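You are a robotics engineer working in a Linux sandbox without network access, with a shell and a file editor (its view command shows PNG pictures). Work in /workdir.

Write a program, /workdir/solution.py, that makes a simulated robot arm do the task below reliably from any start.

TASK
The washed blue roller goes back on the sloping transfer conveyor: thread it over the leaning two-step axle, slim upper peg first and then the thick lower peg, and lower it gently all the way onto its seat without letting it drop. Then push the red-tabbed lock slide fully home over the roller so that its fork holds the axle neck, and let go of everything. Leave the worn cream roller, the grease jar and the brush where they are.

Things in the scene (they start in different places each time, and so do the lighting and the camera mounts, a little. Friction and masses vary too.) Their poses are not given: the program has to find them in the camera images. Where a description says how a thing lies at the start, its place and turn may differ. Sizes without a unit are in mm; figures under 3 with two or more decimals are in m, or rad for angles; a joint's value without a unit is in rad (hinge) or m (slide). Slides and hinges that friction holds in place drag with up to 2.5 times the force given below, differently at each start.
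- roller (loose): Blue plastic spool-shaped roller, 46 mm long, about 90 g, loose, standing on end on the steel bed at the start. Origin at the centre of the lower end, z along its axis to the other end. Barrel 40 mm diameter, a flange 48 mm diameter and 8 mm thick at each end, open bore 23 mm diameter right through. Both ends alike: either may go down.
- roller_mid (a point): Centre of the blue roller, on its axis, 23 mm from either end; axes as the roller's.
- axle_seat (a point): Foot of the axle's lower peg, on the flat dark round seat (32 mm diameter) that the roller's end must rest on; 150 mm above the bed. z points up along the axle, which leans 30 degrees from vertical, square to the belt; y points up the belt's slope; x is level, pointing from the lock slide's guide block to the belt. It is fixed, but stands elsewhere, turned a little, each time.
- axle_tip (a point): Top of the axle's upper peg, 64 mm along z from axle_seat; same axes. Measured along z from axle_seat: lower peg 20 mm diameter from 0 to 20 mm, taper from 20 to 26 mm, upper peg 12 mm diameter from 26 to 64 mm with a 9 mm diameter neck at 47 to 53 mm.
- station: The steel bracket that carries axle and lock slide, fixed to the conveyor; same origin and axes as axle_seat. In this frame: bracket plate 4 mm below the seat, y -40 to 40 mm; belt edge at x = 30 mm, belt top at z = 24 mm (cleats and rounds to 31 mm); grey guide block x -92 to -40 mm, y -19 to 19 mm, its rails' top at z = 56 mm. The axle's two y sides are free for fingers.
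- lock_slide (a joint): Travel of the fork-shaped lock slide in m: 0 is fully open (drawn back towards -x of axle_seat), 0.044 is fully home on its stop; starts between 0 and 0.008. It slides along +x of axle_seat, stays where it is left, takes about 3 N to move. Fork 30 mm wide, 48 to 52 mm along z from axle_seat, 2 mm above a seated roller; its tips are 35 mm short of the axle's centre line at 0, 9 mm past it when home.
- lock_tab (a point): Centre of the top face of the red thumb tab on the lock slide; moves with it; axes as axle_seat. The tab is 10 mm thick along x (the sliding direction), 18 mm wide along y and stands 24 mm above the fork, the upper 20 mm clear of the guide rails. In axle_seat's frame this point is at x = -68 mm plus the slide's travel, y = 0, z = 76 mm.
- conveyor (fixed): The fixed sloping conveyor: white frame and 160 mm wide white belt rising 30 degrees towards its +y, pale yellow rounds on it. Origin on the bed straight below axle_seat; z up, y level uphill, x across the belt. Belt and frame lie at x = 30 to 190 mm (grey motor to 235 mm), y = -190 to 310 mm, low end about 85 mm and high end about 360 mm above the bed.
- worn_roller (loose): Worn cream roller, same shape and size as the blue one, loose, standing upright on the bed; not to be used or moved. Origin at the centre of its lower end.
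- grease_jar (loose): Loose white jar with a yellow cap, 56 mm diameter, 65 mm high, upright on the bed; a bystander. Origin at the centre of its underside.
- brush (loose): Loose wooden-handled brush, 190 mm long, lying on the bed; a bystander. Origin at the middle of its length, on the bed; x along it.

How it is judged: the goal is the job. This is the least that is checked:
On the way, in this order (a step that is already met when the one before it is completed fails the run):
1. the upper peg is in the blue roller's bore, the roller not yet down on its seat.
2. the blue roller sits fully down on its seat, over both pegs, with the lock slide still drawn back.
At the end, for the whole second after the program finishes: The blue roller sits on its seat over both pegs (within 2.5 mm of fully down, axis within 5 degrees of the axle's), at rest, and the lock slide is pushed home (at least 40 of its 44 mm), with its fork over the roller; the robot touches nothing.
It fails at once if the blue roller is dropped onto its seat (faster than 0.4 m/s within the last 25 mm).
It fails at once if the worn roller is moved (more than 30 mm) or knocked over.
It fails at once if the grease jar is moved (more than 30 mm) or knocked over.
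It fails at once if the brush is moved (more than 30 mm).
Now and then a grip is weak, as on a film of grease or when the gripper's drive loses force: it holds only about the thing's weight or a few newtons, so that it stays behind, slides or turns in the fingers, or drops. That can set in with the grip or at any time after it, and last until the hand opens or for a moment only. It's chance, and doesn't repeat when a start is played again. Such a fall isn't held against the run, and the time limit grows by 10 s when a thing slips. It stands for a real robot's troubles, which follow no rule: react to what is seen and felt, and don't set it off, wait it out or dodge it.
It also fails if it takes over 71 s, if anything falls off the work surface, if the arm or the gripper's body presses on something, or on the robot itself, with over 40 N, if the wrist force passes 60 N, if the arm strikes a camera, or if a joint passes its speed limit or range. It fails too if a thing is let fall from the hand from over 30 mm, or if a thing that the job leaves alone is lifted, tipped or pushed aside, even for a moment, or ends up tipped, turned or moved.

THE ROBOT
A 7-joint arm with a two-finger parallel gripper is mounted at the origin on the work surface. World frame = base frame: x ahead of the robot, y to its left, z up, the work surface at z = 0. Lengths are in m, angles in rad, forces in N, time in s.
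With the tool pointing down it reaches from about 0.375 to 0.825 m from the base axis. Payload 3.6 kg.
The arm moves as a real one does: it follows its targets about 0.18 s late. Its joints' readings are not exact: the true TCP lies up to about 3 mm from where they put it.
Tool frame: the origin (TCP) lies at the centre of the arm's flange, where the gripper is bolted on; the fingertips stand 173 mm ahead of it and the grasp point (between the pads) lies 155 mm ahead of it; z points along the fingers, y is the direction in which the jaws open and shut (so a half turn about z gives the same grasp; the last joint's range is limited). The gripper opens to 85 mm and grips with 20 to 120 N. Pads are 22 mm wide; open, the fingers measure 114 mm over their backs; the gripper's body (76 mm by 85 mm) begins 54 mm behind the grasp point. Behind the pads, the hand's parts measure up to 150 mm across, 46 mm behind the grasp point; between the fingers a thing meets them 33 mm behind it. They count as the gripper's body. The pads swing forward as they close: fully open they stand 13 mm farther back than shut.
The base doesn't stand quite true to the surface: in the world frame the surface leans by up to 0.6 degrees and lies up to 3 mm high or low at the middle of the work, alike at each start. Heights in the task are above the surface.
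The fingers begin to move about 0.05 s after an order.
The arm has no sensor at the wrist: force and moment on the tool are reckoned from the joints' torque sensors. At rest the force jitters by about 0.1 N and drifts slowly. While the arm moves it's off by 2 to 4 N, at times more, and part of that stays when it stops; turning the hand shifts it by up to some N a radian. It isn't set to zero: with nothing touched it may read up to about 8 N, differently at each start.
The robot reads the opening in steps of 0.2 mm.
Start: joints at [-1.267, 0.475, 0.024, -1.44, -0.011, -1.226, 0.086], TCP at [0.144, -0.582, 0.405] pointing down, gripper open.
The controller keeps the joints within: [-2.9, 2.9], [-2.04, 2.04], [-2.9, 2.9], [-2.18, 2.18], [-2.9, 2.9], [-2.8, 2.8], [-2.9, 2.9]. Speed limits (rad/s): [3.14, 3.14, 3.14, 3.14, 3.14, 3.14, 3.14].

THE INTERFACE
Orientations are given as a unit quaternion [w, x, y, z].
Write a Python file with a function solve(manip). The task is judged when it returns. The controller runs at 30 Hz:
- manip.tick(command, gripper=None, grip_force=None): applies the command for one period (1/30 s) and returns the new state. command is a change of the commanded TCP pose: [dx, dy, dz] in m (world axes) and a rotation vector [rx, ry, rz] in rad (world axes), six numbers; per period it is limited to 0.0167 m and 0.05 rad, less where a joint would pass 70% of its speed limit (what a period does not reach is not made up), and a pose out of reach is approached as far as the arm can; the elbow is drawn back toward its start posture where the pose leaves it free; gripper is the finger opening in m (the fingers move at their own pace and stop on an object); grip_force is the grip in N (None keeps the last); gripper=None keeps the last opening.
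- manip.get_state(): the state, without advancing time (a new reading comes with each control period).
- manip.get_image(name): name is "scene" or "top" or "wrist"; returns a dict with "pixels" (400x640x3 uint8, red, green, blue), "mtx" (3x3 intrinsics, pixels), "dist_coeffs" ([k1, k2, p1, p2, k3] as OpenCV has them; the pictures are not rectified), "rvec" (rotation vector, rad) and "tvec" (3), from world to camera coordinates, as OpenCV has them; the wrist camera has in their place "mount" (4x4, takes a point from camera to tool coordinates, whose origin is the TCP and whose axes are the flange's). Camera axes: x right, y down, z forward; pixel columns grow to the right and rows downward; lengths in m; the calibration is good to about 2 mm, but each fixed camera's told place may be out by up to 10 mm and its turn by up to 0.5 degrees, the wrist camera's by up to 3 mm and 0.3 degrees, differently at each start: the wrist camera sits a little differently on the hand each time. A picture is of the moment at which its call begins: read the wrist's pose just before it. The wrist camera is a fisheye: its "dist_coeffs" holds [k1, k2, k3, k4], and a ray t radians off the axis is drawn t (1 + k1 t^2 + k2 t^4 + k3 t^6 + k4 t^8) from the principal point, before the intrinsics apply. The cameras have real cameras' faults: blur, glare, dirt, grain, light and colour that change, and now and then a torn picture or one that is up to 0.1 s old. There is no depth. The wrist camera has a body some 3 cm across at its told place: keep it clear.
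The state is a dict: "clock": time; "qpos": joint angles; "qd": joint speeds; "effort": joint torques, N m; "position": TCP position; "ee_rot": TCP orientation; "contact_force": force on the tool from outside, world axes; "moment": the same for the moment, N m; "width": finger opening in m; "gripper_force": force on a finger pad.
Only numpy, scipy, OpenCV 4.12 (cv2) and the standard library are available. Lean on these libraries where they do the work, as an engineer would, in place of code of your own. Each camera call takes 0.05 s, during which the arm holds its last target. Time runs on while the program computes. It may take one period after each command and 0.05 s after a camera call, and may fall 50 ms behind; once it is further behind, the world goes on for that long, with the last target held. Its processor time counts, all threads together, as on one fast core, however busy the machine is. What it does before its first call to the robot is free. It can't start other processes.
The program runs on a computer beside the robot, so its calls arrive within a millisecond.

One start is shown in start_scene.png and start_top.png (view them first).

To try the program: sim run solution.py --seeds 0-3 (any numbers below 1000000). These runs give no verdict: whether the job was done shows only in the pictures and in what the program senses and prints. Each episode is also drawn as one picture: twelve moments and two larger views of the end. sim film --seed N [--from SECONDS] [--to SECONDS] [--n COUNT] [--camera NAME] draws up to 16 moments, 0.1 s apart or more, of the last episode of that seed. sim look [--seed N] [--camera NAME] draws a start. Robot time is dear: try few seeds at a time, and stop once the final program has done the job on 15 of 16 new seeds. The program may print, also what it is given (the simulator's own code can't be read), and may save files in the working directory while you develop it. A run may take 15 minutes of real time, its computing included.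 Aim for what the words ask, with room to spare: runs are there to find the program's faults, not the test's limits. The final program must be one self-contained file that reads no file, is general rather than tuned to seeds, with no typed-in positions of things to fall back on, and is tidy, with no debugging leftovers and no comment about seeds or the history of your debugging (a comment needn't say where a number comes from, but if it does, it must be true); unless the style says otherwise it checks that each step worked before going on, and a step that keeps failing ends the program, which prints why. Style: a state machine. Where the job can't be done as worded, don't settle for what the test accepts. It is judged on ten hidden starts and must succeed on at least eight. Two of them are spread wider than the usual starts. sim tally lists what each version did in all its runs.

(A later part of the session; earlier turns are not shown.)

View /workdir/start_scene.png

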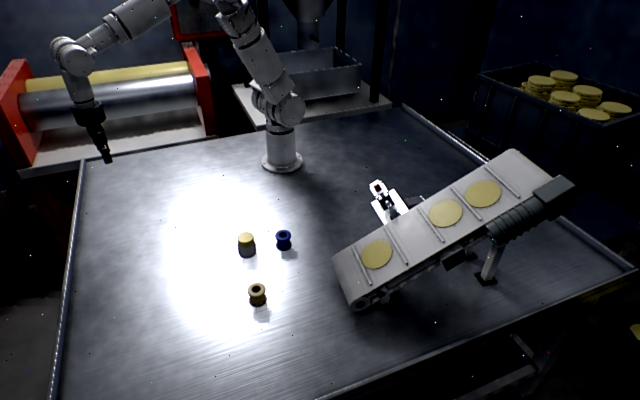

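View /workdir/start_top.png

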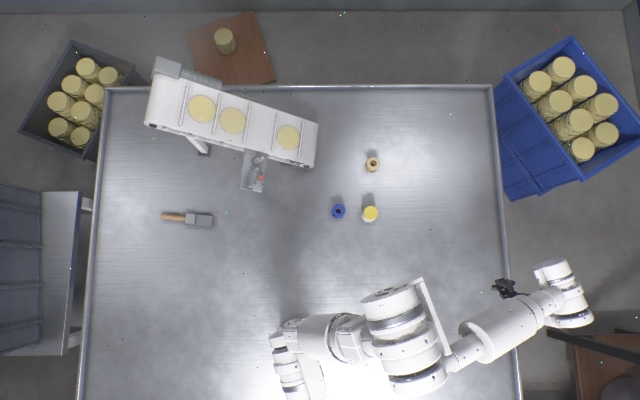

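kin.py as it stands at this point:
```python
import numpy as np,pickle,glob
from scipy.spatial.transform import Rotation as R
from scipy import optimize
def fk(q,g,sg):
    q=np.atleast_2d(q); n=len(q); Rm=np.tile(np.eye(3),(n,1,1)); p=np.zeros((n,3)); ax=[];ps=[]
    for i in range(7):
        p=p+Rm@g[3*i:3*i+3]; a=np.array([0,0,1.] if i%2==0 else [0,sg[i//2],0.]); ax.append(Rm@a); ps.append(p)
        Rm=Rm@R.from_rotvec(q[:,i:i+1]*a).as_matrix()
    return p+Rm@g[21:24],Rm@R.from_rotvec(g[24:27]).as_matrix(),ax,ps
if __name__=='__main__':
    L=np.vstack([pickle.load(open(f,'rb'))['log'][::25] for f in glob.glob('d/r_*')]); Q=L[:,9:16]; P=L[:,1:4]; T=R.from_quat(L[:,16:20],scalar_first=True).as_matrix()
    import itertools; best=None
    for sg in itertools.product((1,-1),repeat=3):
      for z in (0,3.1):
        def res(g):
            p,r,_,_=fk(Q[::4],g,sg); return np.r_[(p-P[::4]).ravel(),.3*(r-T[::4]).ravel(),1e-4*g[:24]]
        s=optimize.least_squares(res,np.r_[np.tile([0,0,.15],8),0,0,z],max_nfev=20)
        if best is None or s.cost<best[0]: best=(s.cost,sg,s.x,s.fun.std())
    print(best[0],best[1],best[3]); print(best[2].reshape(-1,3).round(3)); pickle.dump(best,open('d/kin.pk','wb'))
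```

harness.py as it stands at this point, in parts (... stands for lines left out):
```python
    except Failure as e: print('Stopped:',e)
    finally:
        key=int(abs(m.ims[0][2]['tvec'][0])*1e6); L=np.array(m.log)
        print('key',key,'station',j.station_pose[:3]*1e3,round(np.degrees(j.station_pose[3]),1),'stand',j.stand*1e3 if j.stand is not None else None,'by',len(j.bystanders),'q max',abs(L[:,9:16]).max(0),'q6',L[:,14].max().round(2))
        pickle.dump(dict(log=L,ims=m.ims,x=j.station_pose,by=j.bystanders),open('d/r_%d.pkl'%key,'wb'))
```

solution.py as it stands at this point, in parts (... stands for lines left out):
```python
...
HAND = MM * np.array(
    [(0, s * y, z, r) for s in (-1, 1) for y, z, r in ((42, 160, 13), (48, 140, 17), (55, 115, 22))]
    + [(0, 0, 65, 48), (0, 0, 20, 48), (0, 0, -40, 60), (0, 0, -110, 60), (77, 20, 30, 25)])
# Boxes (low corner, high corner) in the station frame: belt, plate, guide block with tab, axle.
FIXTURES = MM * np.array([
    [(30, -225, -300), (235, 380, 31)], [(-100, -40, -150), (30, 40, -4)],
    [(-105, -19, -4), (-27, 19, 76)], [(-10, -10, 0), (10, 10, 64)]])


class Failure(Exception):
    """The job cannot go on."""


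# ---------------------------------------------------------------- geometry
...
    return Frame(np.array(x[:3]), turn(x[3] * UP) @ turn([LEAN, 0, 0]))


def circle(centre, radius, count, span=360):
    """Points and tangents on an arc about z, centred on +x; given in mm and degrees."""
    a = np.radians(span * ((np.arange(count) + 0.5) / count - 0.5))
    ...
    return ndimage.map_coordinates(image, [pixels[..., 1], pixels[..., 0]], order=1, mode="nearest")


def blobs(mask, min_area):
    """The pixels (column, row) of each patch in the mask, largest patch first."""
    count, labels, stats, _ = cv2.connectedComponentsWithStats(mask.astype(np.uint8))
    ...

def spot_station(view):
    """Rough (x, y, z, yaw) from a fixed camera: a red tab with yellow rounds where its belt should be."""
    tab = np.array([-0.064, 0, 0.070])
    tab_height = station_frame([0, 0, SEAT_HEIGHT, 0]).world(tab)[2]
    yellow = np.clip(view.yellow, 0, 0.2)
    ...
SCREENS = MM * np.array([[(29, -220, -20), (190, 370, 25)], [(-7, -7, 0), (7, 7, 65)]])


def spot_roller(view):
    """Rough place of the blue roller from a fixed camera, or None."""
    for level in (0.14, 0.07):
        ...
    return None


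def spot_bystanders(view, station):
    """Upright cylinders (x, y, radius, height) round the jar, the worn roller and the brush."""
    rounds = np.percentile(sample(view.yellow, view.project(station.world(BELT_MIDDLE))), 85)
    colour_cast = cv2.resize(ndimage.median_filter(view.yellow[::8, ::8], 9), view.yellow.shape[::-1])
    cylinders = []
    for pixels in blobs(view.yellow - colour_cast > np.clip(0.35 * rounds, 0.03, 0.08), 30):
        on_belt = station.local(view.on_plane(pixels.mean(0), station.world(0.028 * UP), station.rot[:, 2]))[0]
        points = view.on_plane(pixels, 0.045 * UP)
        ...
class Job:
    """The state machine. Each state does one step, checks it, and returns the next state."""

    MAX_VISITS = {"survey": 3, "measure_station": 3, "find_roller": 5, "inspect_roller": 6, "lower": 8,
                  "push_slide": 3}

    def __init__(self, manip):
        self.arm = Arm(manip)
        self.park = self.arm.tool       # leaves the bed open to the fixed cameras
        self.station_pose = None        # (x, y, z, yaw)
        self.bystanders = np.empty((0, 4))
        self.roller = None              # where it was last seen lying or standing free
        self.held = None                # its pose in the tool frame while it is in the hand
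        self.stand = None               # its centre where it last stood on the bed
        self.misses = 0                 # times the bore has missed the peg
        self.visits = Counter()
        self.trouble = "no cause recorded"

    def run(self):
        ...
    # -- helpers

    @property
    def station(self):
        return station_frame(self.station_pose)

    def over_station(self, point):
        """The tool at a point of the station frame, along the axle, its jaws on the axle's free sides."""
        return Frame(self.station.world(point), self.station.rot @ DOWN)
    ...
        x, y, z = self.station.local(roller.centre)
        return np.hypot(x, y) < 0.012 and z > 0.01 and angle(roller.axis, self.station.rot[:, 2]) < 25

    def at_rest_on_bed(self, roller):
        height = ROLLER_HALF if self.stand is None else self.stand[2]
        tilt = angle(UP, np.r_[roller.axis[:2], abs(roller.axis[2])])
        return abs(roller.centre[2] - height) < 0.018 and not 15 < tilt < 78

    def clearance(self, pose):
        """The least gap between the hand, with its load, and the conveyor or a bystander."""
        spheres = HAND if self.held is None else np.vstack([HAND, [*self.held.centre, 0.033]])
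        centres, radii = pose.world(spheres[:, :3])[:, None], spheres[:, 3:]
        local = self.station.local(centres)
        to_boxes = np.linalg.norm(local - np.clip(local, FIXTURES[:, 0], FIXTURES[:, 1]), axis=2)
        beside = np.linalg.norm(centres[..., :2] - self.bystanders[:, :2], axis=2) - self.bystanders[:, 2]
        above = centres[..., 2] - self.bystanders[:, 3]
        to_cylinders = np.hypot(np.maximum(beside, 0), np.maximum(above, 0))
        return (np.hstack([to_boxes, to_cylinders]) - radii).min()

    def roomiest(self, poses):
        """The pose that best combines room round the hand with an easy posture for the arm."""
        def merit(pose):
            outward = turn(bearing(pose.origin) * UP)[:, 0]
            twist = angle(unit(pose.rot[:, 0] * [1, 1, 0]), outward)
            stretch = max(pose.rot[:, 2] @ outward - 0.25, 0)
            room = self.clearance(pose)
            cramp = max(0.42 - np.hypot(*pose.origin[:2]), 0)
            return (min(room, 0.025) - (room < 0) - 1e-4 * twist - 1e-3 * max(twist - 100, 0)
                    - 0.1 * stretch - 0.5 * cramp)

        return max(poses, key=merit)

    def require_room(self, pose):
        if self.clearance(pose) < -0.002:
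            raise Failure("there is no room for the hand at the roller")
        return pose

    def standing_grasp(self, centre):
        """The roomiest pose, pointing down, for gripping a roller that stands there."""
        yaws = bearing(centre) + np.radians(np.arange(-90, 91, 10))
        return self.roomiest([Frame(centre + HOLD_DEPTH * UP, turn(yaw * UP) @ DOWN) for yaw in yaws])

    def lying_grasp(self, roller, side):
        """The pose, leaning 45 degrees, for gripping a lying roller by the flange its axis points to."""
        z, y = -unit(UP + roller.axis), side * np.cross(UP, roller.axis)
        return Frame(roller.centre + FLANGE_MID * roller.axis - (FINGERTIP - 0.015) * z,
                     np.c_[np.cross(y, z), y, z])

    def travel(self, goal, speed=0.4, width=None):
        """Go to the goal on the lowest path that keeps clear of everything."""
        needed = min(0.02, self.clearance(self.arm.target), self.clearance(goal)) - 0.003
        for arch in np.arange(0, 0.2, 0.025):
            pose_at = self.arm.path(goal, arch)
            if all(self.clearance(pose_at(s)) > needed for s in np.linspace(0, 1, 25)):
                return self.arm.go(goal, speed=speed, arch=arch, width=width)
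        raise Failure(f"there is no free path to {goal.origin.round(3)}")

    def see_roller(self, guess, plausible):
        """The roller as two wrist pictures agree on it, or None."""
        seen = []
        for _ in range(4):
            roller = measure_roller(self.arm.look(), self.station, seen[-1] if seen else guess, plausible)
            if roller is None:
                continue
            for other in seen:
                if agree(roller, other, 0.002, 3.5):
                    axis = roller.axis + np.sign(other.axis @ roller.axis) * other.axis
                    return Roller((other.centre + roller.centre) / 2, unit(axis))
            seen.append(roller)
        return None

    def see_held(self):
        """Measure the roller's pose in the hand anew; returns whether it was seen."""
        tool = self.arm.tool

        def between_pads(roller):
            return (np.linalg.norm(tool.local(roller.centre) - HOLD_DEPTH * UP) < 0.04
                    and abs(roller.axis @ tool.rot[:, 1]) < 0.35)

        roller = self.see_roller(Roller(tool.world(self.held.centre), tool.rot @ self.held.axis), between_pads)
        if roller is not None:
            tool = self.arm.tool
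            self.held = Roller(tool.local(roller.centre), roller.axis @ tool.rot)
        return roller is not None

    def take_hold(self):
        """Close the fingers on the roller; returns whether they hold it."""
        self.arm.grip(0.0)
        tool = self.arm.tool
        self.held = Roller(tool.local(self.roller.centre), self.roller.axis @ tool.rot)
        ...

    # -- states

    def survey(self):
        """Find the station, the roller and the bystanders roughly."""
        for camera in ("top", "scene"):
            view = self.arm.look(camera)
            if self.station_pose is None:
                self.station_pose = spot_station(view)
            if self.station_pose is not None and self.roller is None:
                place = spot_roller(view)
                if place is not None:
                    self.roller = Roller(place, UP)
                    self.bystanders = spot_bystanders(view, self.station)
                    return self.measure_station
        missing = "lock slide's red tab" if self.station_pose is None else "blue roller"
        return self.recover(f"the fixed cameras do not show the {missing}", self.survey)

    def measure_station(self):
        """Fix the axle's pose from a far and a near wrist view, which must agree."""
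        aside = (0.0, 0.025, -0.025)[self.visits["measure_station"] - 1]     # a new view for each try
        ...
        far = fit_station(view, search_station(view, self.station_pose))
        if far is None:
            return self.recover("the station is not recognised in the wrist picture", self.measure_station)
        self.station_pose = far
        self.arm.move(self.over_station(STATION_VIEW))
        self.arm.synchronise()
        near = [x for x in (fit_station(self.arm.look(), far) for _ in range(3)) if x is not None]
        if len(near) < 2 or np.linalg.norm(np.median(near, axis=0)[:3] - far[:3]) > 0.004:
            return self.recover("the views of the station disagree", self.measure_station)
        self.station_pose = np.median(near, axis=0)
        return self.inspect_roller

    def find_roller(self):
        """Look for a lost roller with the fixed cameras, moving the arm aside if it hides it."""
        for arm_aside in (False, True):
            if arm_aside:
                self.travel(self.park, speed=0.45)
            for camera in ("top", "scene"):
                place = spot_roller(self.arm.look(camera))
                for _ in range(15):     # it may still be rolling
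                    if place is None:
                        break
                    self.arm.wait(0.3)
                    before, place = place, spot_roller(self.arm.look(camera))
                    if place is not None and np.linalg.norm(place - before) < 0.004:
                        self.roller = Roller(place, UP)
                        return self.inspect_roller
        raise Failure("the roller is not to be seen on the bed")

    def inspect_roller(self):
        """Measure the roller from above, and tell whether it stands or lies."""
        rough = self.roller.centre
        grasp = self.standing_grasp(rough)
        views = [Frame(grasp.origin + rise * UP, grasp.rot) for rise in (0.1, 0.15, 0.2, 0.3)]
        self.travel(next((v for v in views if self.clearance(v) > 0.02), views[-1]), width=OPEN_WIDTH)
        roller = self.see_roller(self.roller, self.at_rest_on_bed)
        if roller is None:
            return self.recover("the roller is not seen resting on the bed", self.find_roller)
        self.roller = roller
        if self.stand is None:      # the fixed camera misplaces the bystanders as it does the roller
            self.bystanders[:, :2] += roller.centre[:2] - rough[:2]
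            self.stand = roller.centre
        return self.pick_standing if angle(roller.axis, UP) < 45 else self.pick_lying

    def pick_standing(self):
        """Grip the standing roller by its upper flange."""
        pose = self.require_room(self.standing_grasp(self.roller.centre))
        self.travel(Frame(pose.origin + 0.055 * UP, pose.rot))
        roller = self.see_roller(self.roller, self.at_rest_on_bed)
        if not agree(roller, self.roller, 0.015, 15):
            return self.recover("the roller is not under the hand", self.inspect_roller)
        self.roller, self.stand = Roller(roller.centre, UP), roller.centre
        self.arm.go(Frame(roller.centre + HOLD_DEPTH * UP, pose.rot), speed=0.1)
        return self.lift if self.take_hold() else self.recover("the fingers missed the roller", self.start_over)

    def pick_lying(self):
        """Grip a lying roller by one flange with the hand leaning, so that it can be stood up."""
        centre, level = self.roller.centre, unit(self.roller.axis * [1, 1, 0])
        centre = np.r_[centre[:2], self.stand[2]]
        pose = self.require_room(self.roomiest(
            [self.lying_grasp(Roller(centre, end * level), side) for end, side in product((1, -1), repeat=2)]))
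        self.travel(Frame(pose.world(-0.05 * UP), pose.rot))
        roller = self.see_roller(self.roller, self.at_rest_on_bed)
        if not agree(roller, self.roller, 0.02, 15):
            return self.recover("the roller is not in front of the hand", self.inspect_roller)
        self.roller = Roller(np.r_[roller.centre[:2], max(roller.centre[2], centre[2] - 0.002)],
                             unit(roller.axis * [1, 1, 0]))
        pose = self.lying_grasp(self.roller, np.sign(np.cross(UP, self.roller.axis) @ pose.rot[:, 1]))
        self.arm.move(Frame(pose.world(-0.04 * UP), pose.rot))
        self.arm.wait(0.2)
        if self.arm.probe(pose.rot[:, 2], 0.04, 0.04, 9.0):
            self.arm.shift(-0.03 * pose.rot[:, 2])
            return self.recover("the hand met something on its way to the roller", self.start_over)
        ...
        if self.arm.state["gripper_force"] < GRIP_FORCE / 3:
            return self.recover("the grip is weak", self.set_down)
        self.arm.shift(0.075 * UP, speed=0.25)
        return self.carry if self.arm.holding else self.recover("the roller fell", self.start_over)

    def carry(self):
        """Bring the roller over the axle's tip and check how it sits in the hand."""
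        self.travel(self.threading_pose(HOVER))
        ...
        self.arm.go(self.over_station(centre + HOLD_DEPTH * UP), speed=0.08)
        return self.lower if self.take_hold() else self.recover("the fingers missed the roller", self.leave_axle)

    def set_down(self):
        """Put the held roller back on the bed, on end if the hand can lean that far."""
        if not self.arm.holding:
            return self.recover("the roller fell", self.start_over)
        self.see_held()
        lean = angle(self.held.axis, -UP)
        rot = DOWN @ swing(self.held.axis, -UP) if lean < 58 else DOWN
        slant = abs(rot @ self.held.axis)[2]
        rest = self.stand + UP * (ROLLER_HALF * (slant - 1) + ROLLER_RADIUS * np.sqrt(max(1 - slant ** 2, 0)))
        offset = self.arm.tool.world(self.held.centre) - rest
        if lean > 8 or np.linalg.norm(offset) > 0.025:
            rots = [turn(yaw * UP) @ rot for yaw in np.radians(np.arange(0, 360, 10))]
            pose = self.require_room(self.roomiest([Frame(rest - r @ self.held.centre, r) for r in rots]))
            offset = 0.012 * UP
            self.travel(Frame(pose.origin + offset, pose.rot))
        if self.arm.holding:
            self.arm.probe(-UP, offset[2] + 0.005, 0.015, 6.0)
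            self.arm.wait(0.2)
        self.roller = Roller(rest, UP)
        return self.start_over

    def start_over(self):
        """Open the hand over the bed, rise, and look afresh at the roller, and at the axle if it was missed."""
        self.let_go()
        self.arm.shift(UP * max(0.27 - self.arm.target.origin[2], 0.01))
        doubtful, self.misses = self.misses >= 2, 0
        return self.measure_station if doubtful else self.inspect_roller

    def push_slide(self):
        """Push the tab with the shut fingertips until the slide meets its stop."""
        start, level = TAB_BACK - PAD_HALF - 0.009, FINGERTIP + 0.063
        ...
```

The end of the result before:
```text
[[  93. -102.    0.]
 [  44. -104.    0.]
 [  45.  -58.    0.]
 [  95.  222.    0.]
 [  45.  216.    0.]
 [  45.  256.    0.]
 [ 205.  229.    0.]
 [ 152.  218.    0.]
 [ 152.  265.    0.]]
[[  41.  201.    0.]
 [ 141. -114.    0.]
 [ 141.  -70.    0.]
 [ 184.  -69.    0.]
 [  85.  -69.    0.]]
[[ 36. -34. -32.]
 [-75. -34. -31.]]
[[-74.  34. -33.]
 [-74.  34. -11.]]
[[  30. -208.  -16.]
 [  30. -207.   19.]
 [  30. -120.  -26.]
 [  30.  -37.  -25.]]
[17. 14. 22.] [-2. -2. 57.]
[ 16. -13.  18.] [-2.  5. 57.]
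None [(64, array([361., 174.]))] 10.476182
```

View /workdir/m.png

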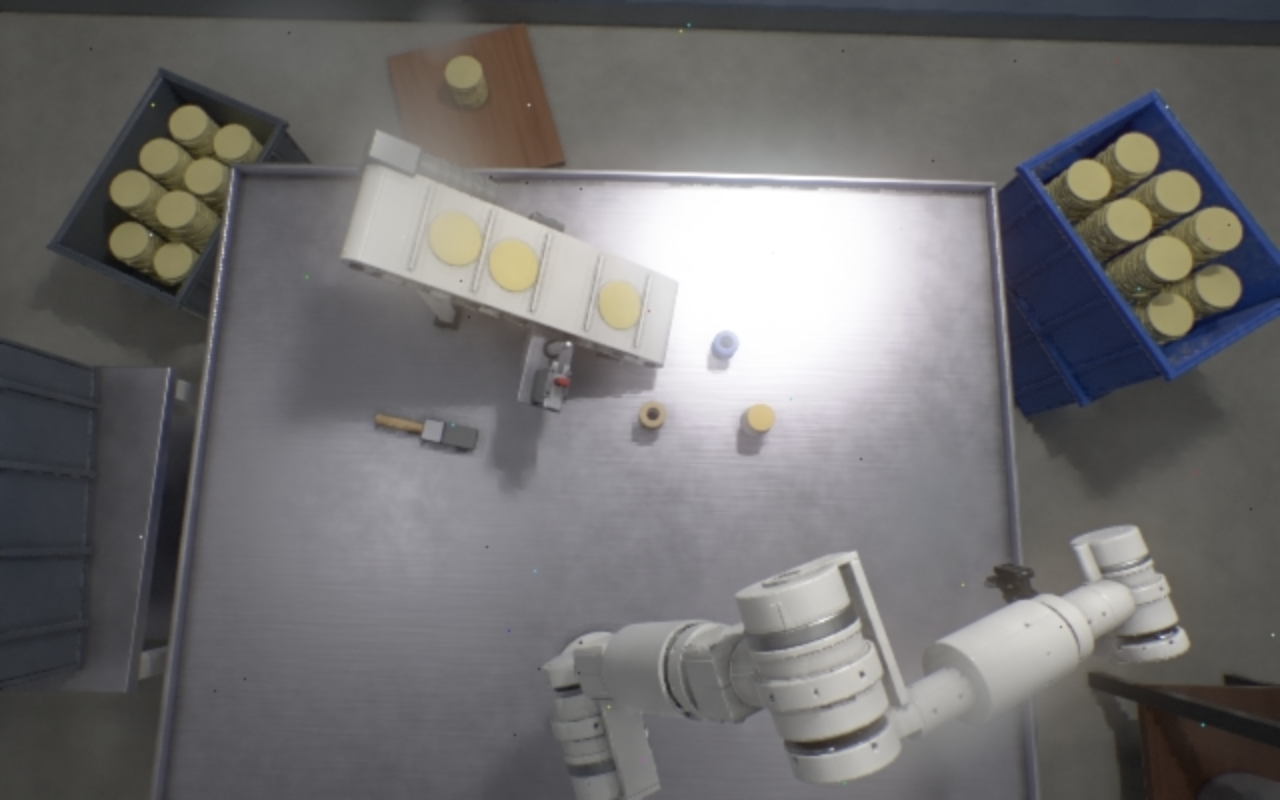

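```bash
cd /workdir; cp solution.py v1.py; python3 - <<'E'
s=open('solution.py').read()
def rep(a,b):
    global s
    assert s.count(a)==1,(a,s.count(a)); s=s.replace(a,b)
def span(a,b,new):
    global s
    i=s.index(a); j=s.index(b,i); s=s[:i]+new+s[j:]
span("# Boxes (low corner","\n\nclass Failure",'''# Boxes (low corner, high corner) in the station frame: belt, motor side, plate, the ribs under it,
# guide block with tab, axle.
FIXTURES = MM * np.array([
    [(30, -225, -30), (195, 380, 31)], [(190, 0, -60), (240, 380, 50)], [(-100, -40, -11), (30, 40, -4)],
    [(-76, -36, -33), (30, 36, -4)], [(-105, -19, -4), (-27, 19, 76)], [(-10, -10, 0), (10, 10, 64)]])
# The conveyor's legs as upright cylinders (x, y, radius, height) in its level frame.
LEGS = MM * np.array([(x, y, 27, height) for x in (68, 168) for y, height in ((-82, 80), (238, 260))])
''')
rep('''def circle(centre''','''def arm_strain(pose):
    """A cost that rises near the elbow's and the wrist's limits, from a rough model of the arm."""
    wrist = pose.world(-0.144 * UP)
    forearm = turn(bearing(wrist) * UP) @ turn([0, 2.4, 0])
    roll, bend, twist = abs(Rotation.from_matrix(forearm.T @ pose.rot @ turn(np.pi * UP)).as_euler("ZYZ"))
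    reach = np.linalg.norm(wrist - 0.248 * UP)
    excess = np.array([twist - 2.0, roll - 1.6, 0.45 - bend, 10 * (0.44 - reach), 10 * (reach - 0.85)])
    return 0.004 * twist + 0.05 * excess.clip(0).sum()


def grip_pose(roller, rot):
    """The tool pose with that orientation whose pads close on the flange the roller's axis points to."""
    depth = HOLD_DEPTH - FLANGE_MID if angle(roller.axis, -rot[:, 2]) < 10 else FINGERTIP - 0.015
    return Frame(roller.centre + FLANGE_MID * roller.axis - depth * rot[:, 2], rot)


def backed_off(pose, distance):
    return Frame(pose.world(-distance * UP), pose.rot)


def circle(centre''')
span("def spot_roller","def spot_bystanders",'''def spot_rollers(view, level):
    """Rough places of roller-sized patches in a fixed camera's picture that are bluer than the level."""
    blue = view.blue - colour_cast(view.blue)
    for pixels in blobs(blue > level, 40):
        place = view.on_plane(pixels.mean(0), ROLLER_HALF * UP)[0]
        size = np.sqrt(len(pixels)) * view.camera.local(place)[2] / view.matrix[0, 0]
        if on_bed(place) and 0.025 < size < 0.08 and sample(blue, pixels).max() > 1.5 * level:
            yield place


''')
rep('''    colour_cast = cv2.resize(ndimage.median_filter(view.yellow[::8, ::8], 9), view.yellow.shape[::-1])
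''','')
rep("view.yellow - colour_cast >","view.yellow - colour_cast(view.yellow) >")
rep('''def blobs(mask''','''def colour_cast(image):
    """The slowly varying background of a colour plane."""
    return cv2.resize(ndimage.median_filter(image[::8, ::8], 9), image.shape[::-1])


def blobs(mask''')
rep("tab = np.array([-0.064, 0, 0.070])","tab = np.array([-0.064, 0, 0.066])")
span("        self.station_pose = None ","        self.misses = 0 ",'''        self.station_pose = None        # (x, y, z, yaw)
        self.spotted = None             # the same, as the fixed camera placed it
        self.bystanders = np.empty((0, 4))
        self.places = []                # where the fixed cameras suggest looking for the roller
        self.roller = None              # its pose when it was last seen free
        self.held = None                # its pose in the tool frame while it is in the hand
        self.rest_height = None         # of its centre when it is on the bed
''')
span("    def at_rest_on_bed","    def see_roller",'''    def at_rest_on_bed(self, roller):
        height = ROLLER_HALF if self.rest_height is None else self.rest_height
        return abs(roller.centre[2] - height) < 0.018 and not 0.2 < abs(roller.axis[2]) < 0.965

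    def clearance(self, pose):
        """The least gap between the hand, with its load, and the conveyor or a bystander."""
        spheres = HAND if self.held is None else np.vstack([HAND, [*self.held.centre, 0.033]])
        centres, radii = pose.world(spheres[:, :3])[:, None], spheres[:, 3:]
        station = self.station
        local = station.local(centres)
        to_boxes = np.linalg.norm(local - np.clip(local, FIXTURES[:, 0], FIXTURES[:, 1]), axis=2)
        across = station.rot[:2, 0]
        legs = station.origin[:2] + LEGS[:, :2] @ [across, [-across[1], across[0]]]
        cylinders = np.vstack([self.bystanders, np.c_[legs, LEGS[:, 2:]]])
        beside = np.linalg.norm(centres[..., :2] - cylinders[:, :2], axis=2) - cylinders[:, 2]
        to_cylinders = np.hypot(beside.clip(0), (centres[..., 2] - cylinders[:, 3]).clip(0))
        return (np.hstack([to_boxes, to_cylinders]) - radii).min()

    def room(self, pose):
        """The least clearance at the pose and on the last stretch of a straight approach to it."""
        return min(self.clearance(backed_off(pose, distance)) for distance in (0, 0.025, 0.05, 0.08))

    def roomiest(self, poses):
        """The pose that best combines room round the hand, an easy posture and little turning."""
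        def merit(pose):
            room = self.room(pose)
            turning = Rotation.from_matrix(pose.rot @ self.arm.target.rot.T).magnitude()
            return min(room, 0.025) - 0.1 * (room < 0.003) - arm_strain(backed_off(pose, 0.05)) - 0.003 * turning

        return max(poses, key=merit)

    def upright_grasp(self, centre):
        yaws = bearing(centre) + np.radians(np.arange(-90, 91, 15))
        return self.roomiest([grip_pose(Roller(centre, UP), turn(yaw * UP) @ DOWN) for yaw in yaws])

    def plan_grasp(self, roller):
        """Where to grip a roller on the bed: from above if it stands and there is room, else leaning."""
        if abs(roller.axis[2]) < 0.7:
            level = unit(roller.axis * [1, 1, 0])
            return self.roomiest([
                grip_pose(Roller(roller.centre, axis),
                          turn(bearing(axis) * UP) @ turn([0, np.pi / 4, 0]) @ DOWN @ turn(flip * UP))
                for axis, flip in product((level, -level), (0, np.pi))])
        pose = self.upright_grasp(roller.centre)
        if self.room(pose) > 0.008:
            return pose
        leans, yaws = np.radians((-55, -40, -25, 25, 40, 55)), np.radians(np.arange(0, 360, 12))
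        return self.roomiest([pose] + [
            grip_pose(Roller(roller.centre, UP), turn(yaw * UP) @ turn([0, lean, 0]) @ DOWN)
            for lean, yaw in product(leans, yaws)])

    def route(self, goal):
        """The lowest arch on which the hand gets to the goal clear of everything, or None."""
        needed = min(0.02, self.clearance(self.arm.target), self.clearance(goal)) - 0.003
        for arch in np.arange(0, 0.3, 0.025):
            pose_at = self.arm.path(goal, arch)
            if all(self.clearance(pose_at(s)) > needed for s in np.linspace(0, 1, 30)):
                return arch
        return None

    def travel(self, goal, speed=0.4, width=None):
        """Go to the goal on a free path; directly if possible, else by way of poses backed off from its ends."""
        if self.route(goal) is None:
            self.arm.move(backed_off(self.arm.target, 0.06))
        for stop in (goal,) if self.route(goal) is not None else (backed_off(goal, 0.08), goal):
            arch = self.route(stop)
            if arch is None:
                raise Failure(f"there is no free path to {goal.origin.round(3)}")
            self.arm.go(stop, speed=speed, arch=arch, width=width)

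    def scan_bed(self):
        """Note the bystanders and the likely places of the roller, as the fixed cameras show them."""
        views = [self.arm.look(camera) for camera in ("top", "scene")]
        self.places = []
        for level, view in product((0.14, 0.055), views):
            self.places += [place for place in spot_rollers(view, level)
                            if all(np.linalg.norm(place - other) > 0.06 for other in self.places)]
        self.places = self.places[:2]
        found = spot_bystanders(views[0], self.station)
        if len(found) < 2:
            found = np.vstack([found, spot_bystanders(views[1], self.station)])
        found[:, :2] += (self.station_pose - self.spotted)[:2]
        self.bystanders = np.vstack([self.bystanders, found])

''')
span("    def survey","    def measure_station",'''    def survey(self):
        """Find the station, the roller and the bystanders roughly."""
        for camera in ("top", "scene"):
            self.station_pose = self.spotted = spot_station(self.arm.look(camera))
            if self.spotted is not None:
                self.scan_bed()
                return self.measure_station
        return self.recover("the fixed cameras do not show the lock slide's red tab", self.survey)

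''')
rep('''        self.station_pose = far
''','''        self.bystanders[:, :2] += (far - self.station_pose)[:2]     # the fixed camera misplaces all alike
        self.station_pose = far
''')
span("    def find_roller","    def lift(",'''    def find_roller(self):
        """Look for a lost roller with the fixed cameras, moving the arm aside if it may hide it."""
        self.scan_bed()
        if not self.places or self.lost:
            self.travel(self.park, speed=0.45)
            self.scan_bed()
        self.lost = True
        return self.inspect_roller

    def inspect_roller(self):
        """Measure the roller with the wrist camera at the likeliest place, and choose how to grip it."""
        hidden = np.r_[self.station_pose[:2], ROLLER_HALF]      # no fixed camera sees under the bracket
        expected = Roller(self.places.pop(0) if self.places else hidden, UP)
        grasp = self.plan_grasp(expected)
        views = [backed_off(grasp, distance) for distance in (0.1, 0.13, 0.16, 0.2)]
        self.travel(max(views, key=lambda view: min(self.clearance(view), 0.02)), width=OPEN_WIDTH)
        self.roller = self.see_roller(expected, self.at_rest_on_bed)
        if self.roller is None:
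            return self.recover("the roller is not seen resting on the bed",
                                self.inspect_roller if self.places else self.find_roller)
        self.places, self.lost = [self.roller.centre], False
        if self.rest_height is None:
            self.rest_height = self.roller.centre[2]
        distance = np.linalg.norm(self.bystanders[:, :2] - self.roller.centre[:2], axis=1)
        self.bystanders = self.bystanders[distance > 0.035]     # nothing else can be where the roller is
        return self.pick

    def pick(self):
        """Look again from close by, then grip the roller by a flange."""
        pose = self.plan_grasp(self.roller)
        if self.room(pose) < -0.002:
            raise Failure("there is no room for the hand at the roller")
        self.travel(backed_off(pose, 0.055))
        roller = self.see_roller(self.roller, self.at_rest_on_bed)
        if not agree(roller, self.roller, 0.02, 15):
            return self.recover("the roller is not in front of the hand", self.inspect_roller)
        rot, axis = pose.rot, UP
        if abs(roller.axis[2]) < 0.7:
            axis = unit(roller.axis * [1, 1, 0])
            rot = swing(unit(-rot[:, 2] * [1, 1, 0]), axis) @ rot
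        self.roller, self.rest_height = Roller(roller.centre, axis), roller.centre[2]
        pose = grip_pose(self.roller, rot)
        straight = angle(axis, -rot[:, 2]) < 10
        if straight and self.room(pose) > 0.015:
            self.arm.go(pose, speed=0.1)
        else:
            self.arm.move(backed_off(pose, 0.045))
            self.arm.wait(0.2)
            if self.arm.probe(rot[:, 2], 0.045, 0.04, 9.0):
                return self.recover("the hand met something on its way to the roller", self.start_over)
            self.arm.wait(0.3)
        if not self.take_hold():
            return self.recover("the fingers missed the roller", self.start_over)
        if straight:
            return self.lift
        self.arm.go(backed_off(pose, 0.08))
        return self.set_down

''')
rep('''        self.misses = 0 ''','''        self.lost = False               # whether it has been searched for since it was last seen
        self.misses = 0 ''')
rep('''self.recover("the roller fell", self.start_over)

    def carry''','''self.recover("the roller fell", self.start_over)

    def carry''')
span("    def set_down","    def push_slide",'''    def set_down(self):
        """Put the held roller on the bed nearby, where it can be gripped from above; on end if possible."""
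        if not self.arm.holding:
            return self.recover("the roller fell", self.start_over)
        self.see_held()
        centre, lean = self.arm.tool.world(self.held.centre), angle(self.held.axis, -UP)
        gap = centre[2] - self.rest_height
        if lean > 8 or gap > 0.025:
            gap = 0.012
            pose = self.plan_set_down(centre, DOWN @ swing(self.held.axis, -UP) if lean < 62 else DOWN)
            self.travel(Frame(pose.origin + gap * UP, pose.rot))
        if self.arm.holding:
            self.arm.probe(-UP, gap + 0.007, 0.015, 6.0)
            self.arm.wait(0.2)
        self.places = [np.r_[self.arm.tool.world(self.held.centre)[:2], self.rest_height]]
        return self.start_over

    def start_over(self):
        """Open the hand, draw back, and look afresh at the roller, and at the axle if it was missed."""
        self.let_go()
        self.arm.move(backed_off(self.arm.target, 0.06))
        doubtful, self.misses = self.misses >= 2, 0
        return self.measure_station if doubtful else self.inspect_roller

''')
rep('''    def route(self''','''    def plan_set_down(self, centre, rot):
        """The tool pose, turned about the vertical from rot, that puts the roller on the nearest free spot."""
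        slant = abs(rot @ self.held.axis)[2]
        height = self.rest_height + ROLLER_HALF * (slant - 1) + ROLLER_RADIUS * np.sqrt(max(1 - slant ** 2, 0))
        rots = [turn(yaw * UP) @ rot for yaw in np.radians(np.arange(0, 360, 15))]
        for radius in np.arange(0, 0.3, 0.04):
            for around in np.radians(np.arange(270, -90, -30 if radius else -360)):
                spot = np.r_[centre[:2] + radius * np.array([np.cos(around), np.sin(around)]), height]
                if 0.42 < np.hypot(*spot[:2]) < 0.72 and self.room(self.upright_grasp(spot)) > 0.02:
                    pose = self.roomiest([Frame(spot - r @ self.held.centre, r) for r in rots])
                    if self.room(pose) > 0.01 and arm_strain(pose) < 0.012:
                        return pose
        raise Failure("there is no free spot to put the roller down")

    def route(self''')
rep('''    @property
    def station(self):
        return station_frame(self.station_pose)
''','''    @property
    def station(self):
        return station_frame(self.station_pose)
''')
rep('''"inspect_roller": 6, "lower": 8,
                  "push_slide": 3}''','''"inspect_roller": 7, "pick": 5,
                  "lower": 8, "push_slide": 3}''')
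rep('''"find_roller": 5''','''"find_roller": 3''')
open('solution.py','w').write(s)
E
sed -i "s/'stand',j.stand\*1e3 if j.stand is not None else None,//" harness.py
cat > mock.py <<'E'
"""kinematic-only check of the planner (no simulator)"""
import sys,io,contextlib,pickle,time
from solution import *
import solution
from kin import fk
_,sg,g,_=pickle.load(open('d/kin.pk','rb')); Q0=np.array([-1.267,.475,.024,-1.44,-.011,-1.226,.086]); LIM=np.array([2.9,2.04,2.9,2.18,2.9,2.8,2.9])
class M:
    def __init__(s):
        s.q=Q0.copy(); p,r,_,_=fk(s.q,g,sg); s.p,s.r=p[0],r[0]; s.t=0; s.w=.085; s.qm=abs(s.q); s.sat=0; s.b6=9; s.minc=1; s.j=None; s.att=None
    def get_state(s): return dict(clock=s.t,position=s.p.copy(),ee_rot=Rotation.from_matrix(s.r).as_quat(scalar_first=True),contact_force=np.zeros(3),width=s.w,gripper_force=60)
    def tick(s,c,w=None,f=None):
        s.t+=DT; P=s.p+c[:3]; Rr=turn(c[3:])@s.r; q=s.q.copy()
        if abs(c).max()>1e-9:
          for it in range(2):
            p,r,ax,ps=fk(q,g,sg); J=np.array([np.r_[np.cross(a[0],p[0]-o[0]),a[0]] for a,o in zip(ax,ps)]).T
            e=np.r_[P-p[0],Rotation.from_matrix(Rr@r[0].T).as_rotvec()]; Ji=J.T@np.linalg.inv(J@J.T+1e-4*np.eye(6))
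            q=np.clip(q+Ji@e+(np.eye(7)-Ji@J)@(np.eye(7)[2]*(Q0-q))*.02,-LIM,LIM)
          k=abs(q-s.q).max()/(.7*3.14*DT); s.q=s.q+(q-s.q)/max(k,1); p,r,_,_=fk(s.q,g,sg); s.p,s.r=p[0],r[0]
          s.sat+=np.linalg.norm(s.p-P); s.qm=np.maximum(s.qm,abs(s.q)); s.b6=min(s.b6,abs(s.q[5]))
          s.minc=min(s.minc,s.j.clearance(Frame(s.p,s.r))) if s.j.visits['pick']+s.j.visits['inspect_roller'] else 1
        T=Frame(s.p,s.r)
        if w==0 and s.w>.05: s.w=.046; s.att=Roller(T.local(s.ro.centre),s.ro.axis@T.rot)
        if w and s.att: s.att=None; s.ro=Roller(np.r_[s.ro.centre[:2],.023],s.ro.axis)
        if w: s.w=w
        if s.att: s.ro=Roller(T.world(s.att.centre),T.rot@s.att.axis)
        return s.get_state()
def trial(seed,mode):
    r=np.random.default_rng(seed); m=M(); j=Job(m); m.j=j
    x=np.array([r.uniform(.47,.68),r.uniform(-.03,.1) if mode=='under' else r.uniform(0,.25),.15,r.uniform(-.27,.23)]); lv=Frame(np.r_[x[:2],0],turn(x[3]*UP))
    while 1:
        c=lv.world([r.uniform(-.14,.02),r.uniform(-.15,.04),.023]) if mode=='under' else np.array([r.uniform(.35,.68),r.uniform(-.42,0),.023])
        l=lv.local(c)
        if np.hypot(*c[:2])>.38 and (mode=='under' or l[0]<0 or l[1]<-.235): break
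    by=[]
    while len(by)<2:
        b=np.array([r.uniform(.4,.66),r.uniform(-.36,-.08)]); lb=lv.local(np.r_[b,0])
        if all(np.linalg.norm(b-np.array(o[:2]))>.07 for o in by+[c]) and (lb[0]<0 or lb[1]<-.235): by.append([*b,.032,.068])
    by+=[[.41,y,.03,.035] for y in np.linspace(.26,.52,11)]
    m.ro=Roller(c,UP if mode!='lying' else turn(r.uniform(0,7)*UP)[:,0]); j.station_pose=j.spotted=x; j.bystanders=np.array(by); j.places=[c]
    def see(gu,pl):
        ro=m.ro; return ro if ro.axis@m.r[:,2]<0 else Roller(ro.centre,-ro.axis)
    j.see_roller=see
    def survey(): j.travel(j.over_station(STATION_VIEW),width=OPEN_WIDTH); return j.inspect_roller
    def thread(): return None
    j.survey,j.thread=survey,thread; out='ok'
    with contextlib.redirect_stdout(io.StringIO()) as o:
        try: j.run()
        except Failure as e: out=str(e)+' @'+o.getvalue().split()[-1]
    return f"{mode} {seed} l={(l[:2]*1e3).round()} r={np.hypot(*c[:2]):.2f} t={m.t:.0f} picks={j.visits['pick']} q={m.qm[[3,4,6]].round(1)} b6={m.b6:.2f} sat={m.sat*1e3:.0f} clr={m.minc*1e3:.0f} {out}"
if __name__=='__main__':
    from multiprocessing import Pool
    with Pool(4) as p: print('\n'.join(p.starmap(trial,[(s,m) for m in sys.argv[2:] for s in range(int(sys.argv[1]))])))
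E
time OMP_NUM_THREADS=1 python3 mock.py 32 under lying free
```

```text
under 0 l=[-137.    5.] r=0.47 t=27 picks=2 q=[2.1 0.6 1.4] b6=0.56 sat=0 clr=5 ok
under 1 l=[ 12. -91.] r=0.57 t=5 picks=1 q=[2.2 0.5 0.2] b6=0.48 sat=0 clr=3 there is no room for the hand at the roller @pick
under 2 l=[-125.  -36.] r=0.41 t=23 picks=2 q=[2.  0.5 0.5] b6=0.56 sat=0 clr=4 ok
under 3 l=[ -47. -132.] r=0.48 t=15 picks=1 q=[2.  0.4 0.5] b6=0.59 sat=0 clr=7 ok
under 4 l=[-127.  -35.] r=0.55 t=18 picks=1 q=[2.2 1.6 0.8] b6=0.92 sat=95 clr=19 the arm cannot reach [0.421 0.148 0.146] @set_down
under 5 l=[ -94. -140.] r=0.55 t=13 picks=1 q=[1.8 0.5 0.2] b6=0.69 sat=0 clr=4 ok
under 6 l=[-80.  38.] r=0.51 t=24 picks=2 q=[2.  0.7 0.7] b6=0.62 sat=0 clr=6 ok
under 7 l=[-104.  -93.] r=0.51 t=21 picks=2 q=[1.8 0.4 0.6] b6=0.68 sat=0 clr=7 ok
under 8 l=[-14.  15.] r=0.54 t=4 picks=0 q=[1.9 0.5 0.2] b6=1.13 sat=0 clr=19 there is no free path to [0.505 0.325 0.19 ] @inspect_roller
under 9 l=[-16. -14.] r=0.64 t=4 picks=0 q=[1.6 0.4 0.3] b6=1.23 sat=0 clr=19 there is no free path to [0.607 0.285 0.247] @inspect_roller
under 10 l=[-116.  -53.] r=0.57 t=12 picks=1 q=[1.6 0.9 0.8] b6=1.23 sat=0 clr=19 there is no free path to [0.487 0.033 0.145] @set_down
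under 11 l=[   9. -137.] r=0.52 t=5 picks=0 q=[2.2 0.5 0.4] b6=0.52 sat=40 clr=19 the arm cannot reach [ 0.358 -0.101  0.366] @inspect_roller
under 12 l=[-111.  -84.] r=0.40 t=24 picks=2 q=[2.  0.5 1.4] b6=0.59 sat=0 clr=7 ok
under 13 l=[ -98. -135.] r=0.58 t=14 picks=1 q=[1.7 0.4 0.3] b6=0.74 sat=0 clr=2 ok
under 14 l=[ -2. -28.] r=0.64 t=9 picks=1 q=[2.1 1.5 0.8] b6=0.89 sat=0 clr=19 there is no room for the hand at the roller @pick
under 15 l=[-133.  -41.] r=0.48 t=18 picks=1 q=[2.2 1.2 0.6] b6=1.09 sat=86 clr=-8 the arm cannot reach [0.409 0.105 0.191] @set_down
under 16 l=[-84. -32.] r=0.50 t=24 picks=2 q=[1.9 0.8 0.9] b6=0.67 sat=0 clr=7 ok
under 17 l=[ -81. -109.] r=0.58 t=22 picks=2 q=[1.7 0.6 1.1] b6=0.77 sat=0 clr=7 ok
under 18 l=[-127.   34.] r=0.45 t=25 picks=2 q=[1.9 0.6 1.2] b6=0.65 sat=0 clr=4 ok
under 19 l=[-130.  -91.] r=0.42 t=22 picks=2 q=[2.1 0.6 0.6] b6=0.55 sat=0 clr=7 ok
under 20 l=[-56. -72.] r=0.46 t=27 picks=2 q=[2.1 1.1 0.6] b6=0.54 sat=0 clr=3 ok
under 21 l=[-126.  -30.] r=0.51 t=10 picks=0 q=[2.2 1.2 0.6] b6=1.04 sat=33 clr=19 the arm cannot reach [0.406 0.191 0.19 ] @inspect_roller
under 22 l=[-35. -63.] r=0.50 t=24 picks=2 q=[2.1 0.8 1.4] b6=0.51 sat=0 clr=4 ok
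under 23 l=[-122.  -26.] r=0.49 t=27 picks=2 q=[2.  0.9 1.4] b6=0.57 sat=0 clr=6 ok
under 24 l=[-59. -43.] r=0.48 t=24 picks=2 q=[1.9 0.5 0.9] b6=0.66 sat=0 clr=-9 ok
under 25 l=[ -81. -150.] r=0.43 t=10 picks=1 q=[2.1 0.5 0.7] b6=0.52 sat=0 clr=6 ok
under 26 l=[-26.   4.] r=0.55 t=4 picks=0 q=[1.8 0.5 0.2] b6=1.17 sat=0 clr=19 there is no free path to [0.571 0.221 0.19 ] @inspect_roller
under 27 l=[-88.  27.] r=0.54 t=24 picks=2 q=[1.9 0.7 0.9] b6=0.66 sat=0 clr=6 ok
under 28 l=[-135. -140.] r=0.54 t=6 picks=0 q=[1.7 0.4 0.3] b6=1.08 sat=0 clr=19 there is no free path to [ 0.531 -0.07   0.291] @inspect_roller
under 29 l=[ -98. -125.] r=0.39 t=11 picks=1 q=[2.2 0.5 0.4] b6=0.46 sat=67 clr=-5 the arm cannot reach [ 0.382 -0.089  0.191] @pick
under 30 l=[-45.  -1.] r=0.48 t=23 picks=2 q=[2.1 1.2 0.6] b6=0.51 sat=0 clr=3 ok
under 31 l=[-64. -21.] r=0.60 t=23 picks=2 q=[1.6 0.9 0.8] b6=0.81 sat=0 clr=7 ok
lying 0 l=[  51. -254.] r=0.62 t=6 picks=1 q=[1.8 0.5 1.4] b6=1.00 sat=0 clr=19 there is no room for the hand at the roller @pick
lying 1 l=[ 187. -500.] r=0.72 t=26 picks=2 q=[2.  0.9 1.7] b6=0.12 sat=1 clr=7 ok
lying 2 l=[-176. -221.] r=0.42 t=5 picks=1 q=[2.1 0.4 0.4] b6=0.78 sat=0 clr=19 there is no room for the hand at the roller @pick
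lying 3 l=[  -4. -443.] r=0.66 t=24 picks=2 q=[1.9 1.  2. ] b6=0.29 sat=3 clr=6 ok
lying 4 l=[-348. -223.] r=0.41 t=6 picks=1 q=[2.1 0.4 0.3] b6=0.78 sat=0 clr=19 there is no room for the hand at the roller @pick
lying 5 l=[-187. -602.] r=0.60 t=26 picks=2 q=[2.  0.4 0.7] b6=0.00 sat=0 clr=6 ok
lying 6 l=[-101. -100.] r=0.47 t=27 picks=2 q=[2.2 1.4 2.2] b6=0.45 sat=10 clr=7 ok
lying 7 l=[-237. -494.] r=0.52 t=26 picks=2 q=[2.  0.4 1.6] b6=0.06 sat=0 clr=6 ok
lying 8 l=[ 104. -292.] r=0.61 t=10 picks=1 q=[2.2 2.2 1.3] b6=0.30 sat=33 clr=19 the arm cannot reach [ 0.444 -0.09   0.174] @pick
lying 9 l=[ -52. -189.] r=0.62 t=5 picks=1 q=[1.7 0.4 0.2] b6=1.01 sat=0 clr=19 there is no room for the hand at the roller @pick
lying 10 l=[-306. -215.] r=0.45 t=25 picks=2 q=[2.1 1.2 2.3] b6=0.19 sat=16 clr=4 ok
lying 11 l=[-152. -478.] r=0.51 t=27 picks=2 q=[2.1 1.3 2.3] b6=0.15 sat=21 clr=7 ok
lying 12 l=[ -23. -522.] r=0.49 t=26 picks=2 q=[2.1 1.2 2.2] b6=0.23 sat=11 clr=7 ok
lying 13 l=[-295. -567.] r=0.58 t=28 picks=2 q=[2.  0.7 1.3] b6=0.00 sat=0 clr=5 ok
lying 14 l=[ -30. -239.] r=0.65 t=5 picks=1 q=[1.7 0.4 0.7] b6=1.05 sat=0 clr=19 there is no room for the hand at the roller @pick
lying 15 l=[-212. -407.] r=0.41 t=11 picks=1 q=[2.2 1.2 0.5] b6=0.77 sat=41 clr=19 the arm cannot reach [ 0.22  -0.268  0.174] @pick
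lying 16 l=[ -62. -288.] r=0.49 t=23 picks=2 q=[2.1 1.2 2.3] b6=0.30 sat=8 clr=5 ok
lying 17 l=[-179. -368.] r=0.58 t=27 picks=2 q=[2.1 1.6 1.3] b6=0.05 sat=0 clr=3 ok
lying 18 l=[  25. -328.] r=0.56 t=12 picks=1 q=[2.2 1.6 0.8] b6=0.74 sat=107 clr=19 the arm cannot reach [0.464 0.004 0.174] @pick
lying 19 l=[-118. -541.] r=0.47 t=11 picks=1 q=[2.2 1.4 0.5] b6=0.80 sat=56 clr=19 the arm cannot reach [ 0.202 -0.312  0.174] @pick
lying 20 l=[  69. -357.] r=0.58 t=24 picks=2 q=[2.1 1.1 2. ] b6=0.09 sat=12 clr=7 ok
lying 21 l=[-280. -284.] r=0.41 t=26 picks=2 q=[2.1 0.6 1.4] b6=0.06 sat=0 clr=5 ok
lying 22 l=[  80. -266.] r=0.61 t=6 picks=1 q=[1.9 0.5 1.3] b6=0.96 sat=0 clr=19 there is no room for the hand at the roller @pick
lying 23 l=[-161. -346.] r=0.41 t=12 picks=1 q=[2.2 1.8 0.4] b6=0.50 sat=367 clr=17 the arm cannot reach [ 0.22  -0.171  0.174] @pick
lying 24 l=[ -27. -284.] r=0.55 t=5 picks=1 q=[1.9 0.5 0.3] b6=0.91 sat=0 clr=19 there is no room for the hand at the roller @pick
lying 25 l=[  36. -419.] r=0.63 t=23 picks=2 q=[1.9 0.5 0.7] b6=0.00 sat=0 clr=6 ok
lying 26 l=[-105. -278.] r=0.45 t=24 picks=2 q=[2.  0.5 1.5] b6=0.04 sat=0 clr=7 ok
lying 27 l=[-134. -138.] r=0.46 t=10 picks=1 q=[2.2 0.6 0.9] b6=0.01 sat=702 clr=16 the arm cannot reach [ 0.296 -0.082  0.174] @pick
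lying 28 l=[-356. -584.] r=0.54 t=27 picks=2 q=[2.  0.4 1.3] b6=0.00 sat=0 clr=5 ok
lying 29 l=[ -38. -493.] r=0.57 t=25 picks=2 q=[2.  0.6 1.4] b6=0.04 sat=0 clr=7 ok
lying 30 l=[ 200. -355.] r=0.70 t=27 picks=2 q=[1.9 0.8 2.2] b6=0.72 sat=0 clr=7 ok
lying 31 l=[-163. -142.] r=0.52 t=25 picks=2 q=[2.  1.3 2.3] b6=0.31 sat=12 clr=7 ok
free 0 l=[  51. -254.] r=0.62 t=13 picks=1 q=[1.8 0.6 1.5] b6=0.81 sat=0 clr=4 ok
free 1 l=[ 187. -500.] r=0.72 t=13 picks=1 q=[2.  0.5 0.2] b6=0.95 sat=0 clr=7 ok
free 2 l=[-176. -221.] r=0.42 t=11 picks=1 q=[2.2 0.4 0.4] b6=0.50 sat=0 clr=6 ok
free 3 l=[  -4. -443.] r=0.66 t=11 picks=1 q=[1.9 0.4 0.4] b6=0.89 sat=0 clr=7 ok
free 4 l=[-348. -223.] r=0.41 t=13 picks=1 q=[2.2 0.4 0.3] b6=0.50 sat=0 clr=3 ok
free 5 l=[-187. -602.] r=0.60 t=13 picks=1 q=[1.8 0.4 0.1] b6=0.77 sat=0 clr=7 ok
free 6 l=[-101. -100.] r=0.47 t=21 picks=2 q=[1.9 0.5 1.1] b6=0.62 sat=0 clr=7 ok
free 7 l=[-237. -494.] r=0.52 t=13 picks=1 q=[1.9 0.4 0.1] b6=0.65 sat=0 clr=4 ok
free 8 l=[ 104. -292.] r=0.61 t=12 picks=1 q=[2.  0.5 1.1] b6=0.80 sat=0 clr=7 ok
free 9 l=[ -52. -189.] r=0.62 t=10 picks=1 q=[1.7 0.4 0.2] b6=0.81 sat=0 clr=7 ok
free 10 l=[-306. -215.] r=0.45 t=12 picks=1 q=[2.1 0.4 0.3] b6=0.55 sat=0 clr=4 ok
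free 11 l=[-152. -478.] r=0.51 t=12 picks=1 q=[1.9 0.5 0.3] b6=0.63 sat=0 clr=6 ok
free 12 l=[ -23. -522.] r=0.49 t=12 picks=1 q=[2.  0.5 0.7] b6=0.61 sat=0 clr=7 ok
free 13 l=[-295. -567.] r=0.58 t=14 picks=1 q=[1.8 0.4 0.1] b6=0.75 sat=0 clr=5 ok
free 14 l=[ -30. -239.] r=0.65 t=10 picks=1 q=[1.7 0.4 0.7] b6=0.86 sat=0 clr=7 ok
free 15 l=[-212. -407.] r=0.41 t=12 picks=1 q=[2.2 0.5 0.4] b6=0.49 sat=4 clr=9 ok
free 16 l=[ -62. -288.] r=0.49 t=10 picks=1 q=[2.  0.5 0.1] b6=0.61 sat=0 clr=7 ok
free 17 l=[-179. -368.] r=0.58 t=13 picks=1 q=[1.7 0.4 0.8] b6=0.74 sat=0 clr=7 ok
free 18 l=[  25. -328.] r=0.56 t=12 picks=1 q=[1.9 0.5 0.9] b6=0.71 sat=0 clr=7 ok
free 19 l=[-118. -541.] r=0.47 t=13 picks=1 q=[2.  0.5 0.1] b6=0.58 sat=0 clr=7 ok
free 20 l=[  69. -357.] r=0.58 t=10 picks=1 q=[1.9 0.5 0.1] b6=0.74 sat=0 clr=7 ok
free 21 l=[-280. -284.] r=0.41 t=12 picks=1 q=[2.2 0.5 0.9] b6=0.49 sat=2 clr=7 ok
free 22 l=[  80. -266.] r=0.61 t=12 picks=1 q=[1.9 0.5 1.4] b6=0.80 sat=0 clr=7 ok
free 23 l=[-161. -346.] r=0.41 t=11 picks=1 q=[2.2 0.5 0.1] b6=0.50 sat=0 clr=6 ok
free 24 l=[ -27. -284.] r=0.55 t=10 picks=1 q=[1.9 0.5 0.3] b6=0.69 sat=0 clr=5 ok
free 25 l=[  36. -419.] r=0.63 t=10 picks=1 q=[1.8 0.5 0.3] b6=0.83 sat=0 clr=7 ok
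free 26 l=[-105. -278.] r=0.45 t=10 picks=1 q=[2.1 0.5 0.2] b6=0.54 sat=0 clr=5 ok
free 27 l=[-134. -138.] r=0.46 t=11 picks=1 q=[2.1 0.5 0.1] b6=0.56 sat=0 clr=7 ok
free 28 l=[-356. -584.] r=0.54 t=14 picks=1 q=[1.8 0.4 0.1] b6=0.68 sat=0 clr=4 ok
free 29 l=[ -38. -493.] r=0.57 t=12 picks=1 q=[2.  0.5 0.3] b6=0.73 sat=0 clr=7 ok
free 30 l=[ 200. -355.] r=0.70 t=11 picks=1 q=[1.9 0.6 0.2] b6=0.95 sat=0 clr=7 ok
free 31 l=[-163. -142.] r=0.52 t=11 picks=1 q=[1.9 0.4 0.3] b6=0.66 sat=0 clr=5 ok

real	0m45.614s
user	2m50.340s
sys	0m0.476s
```

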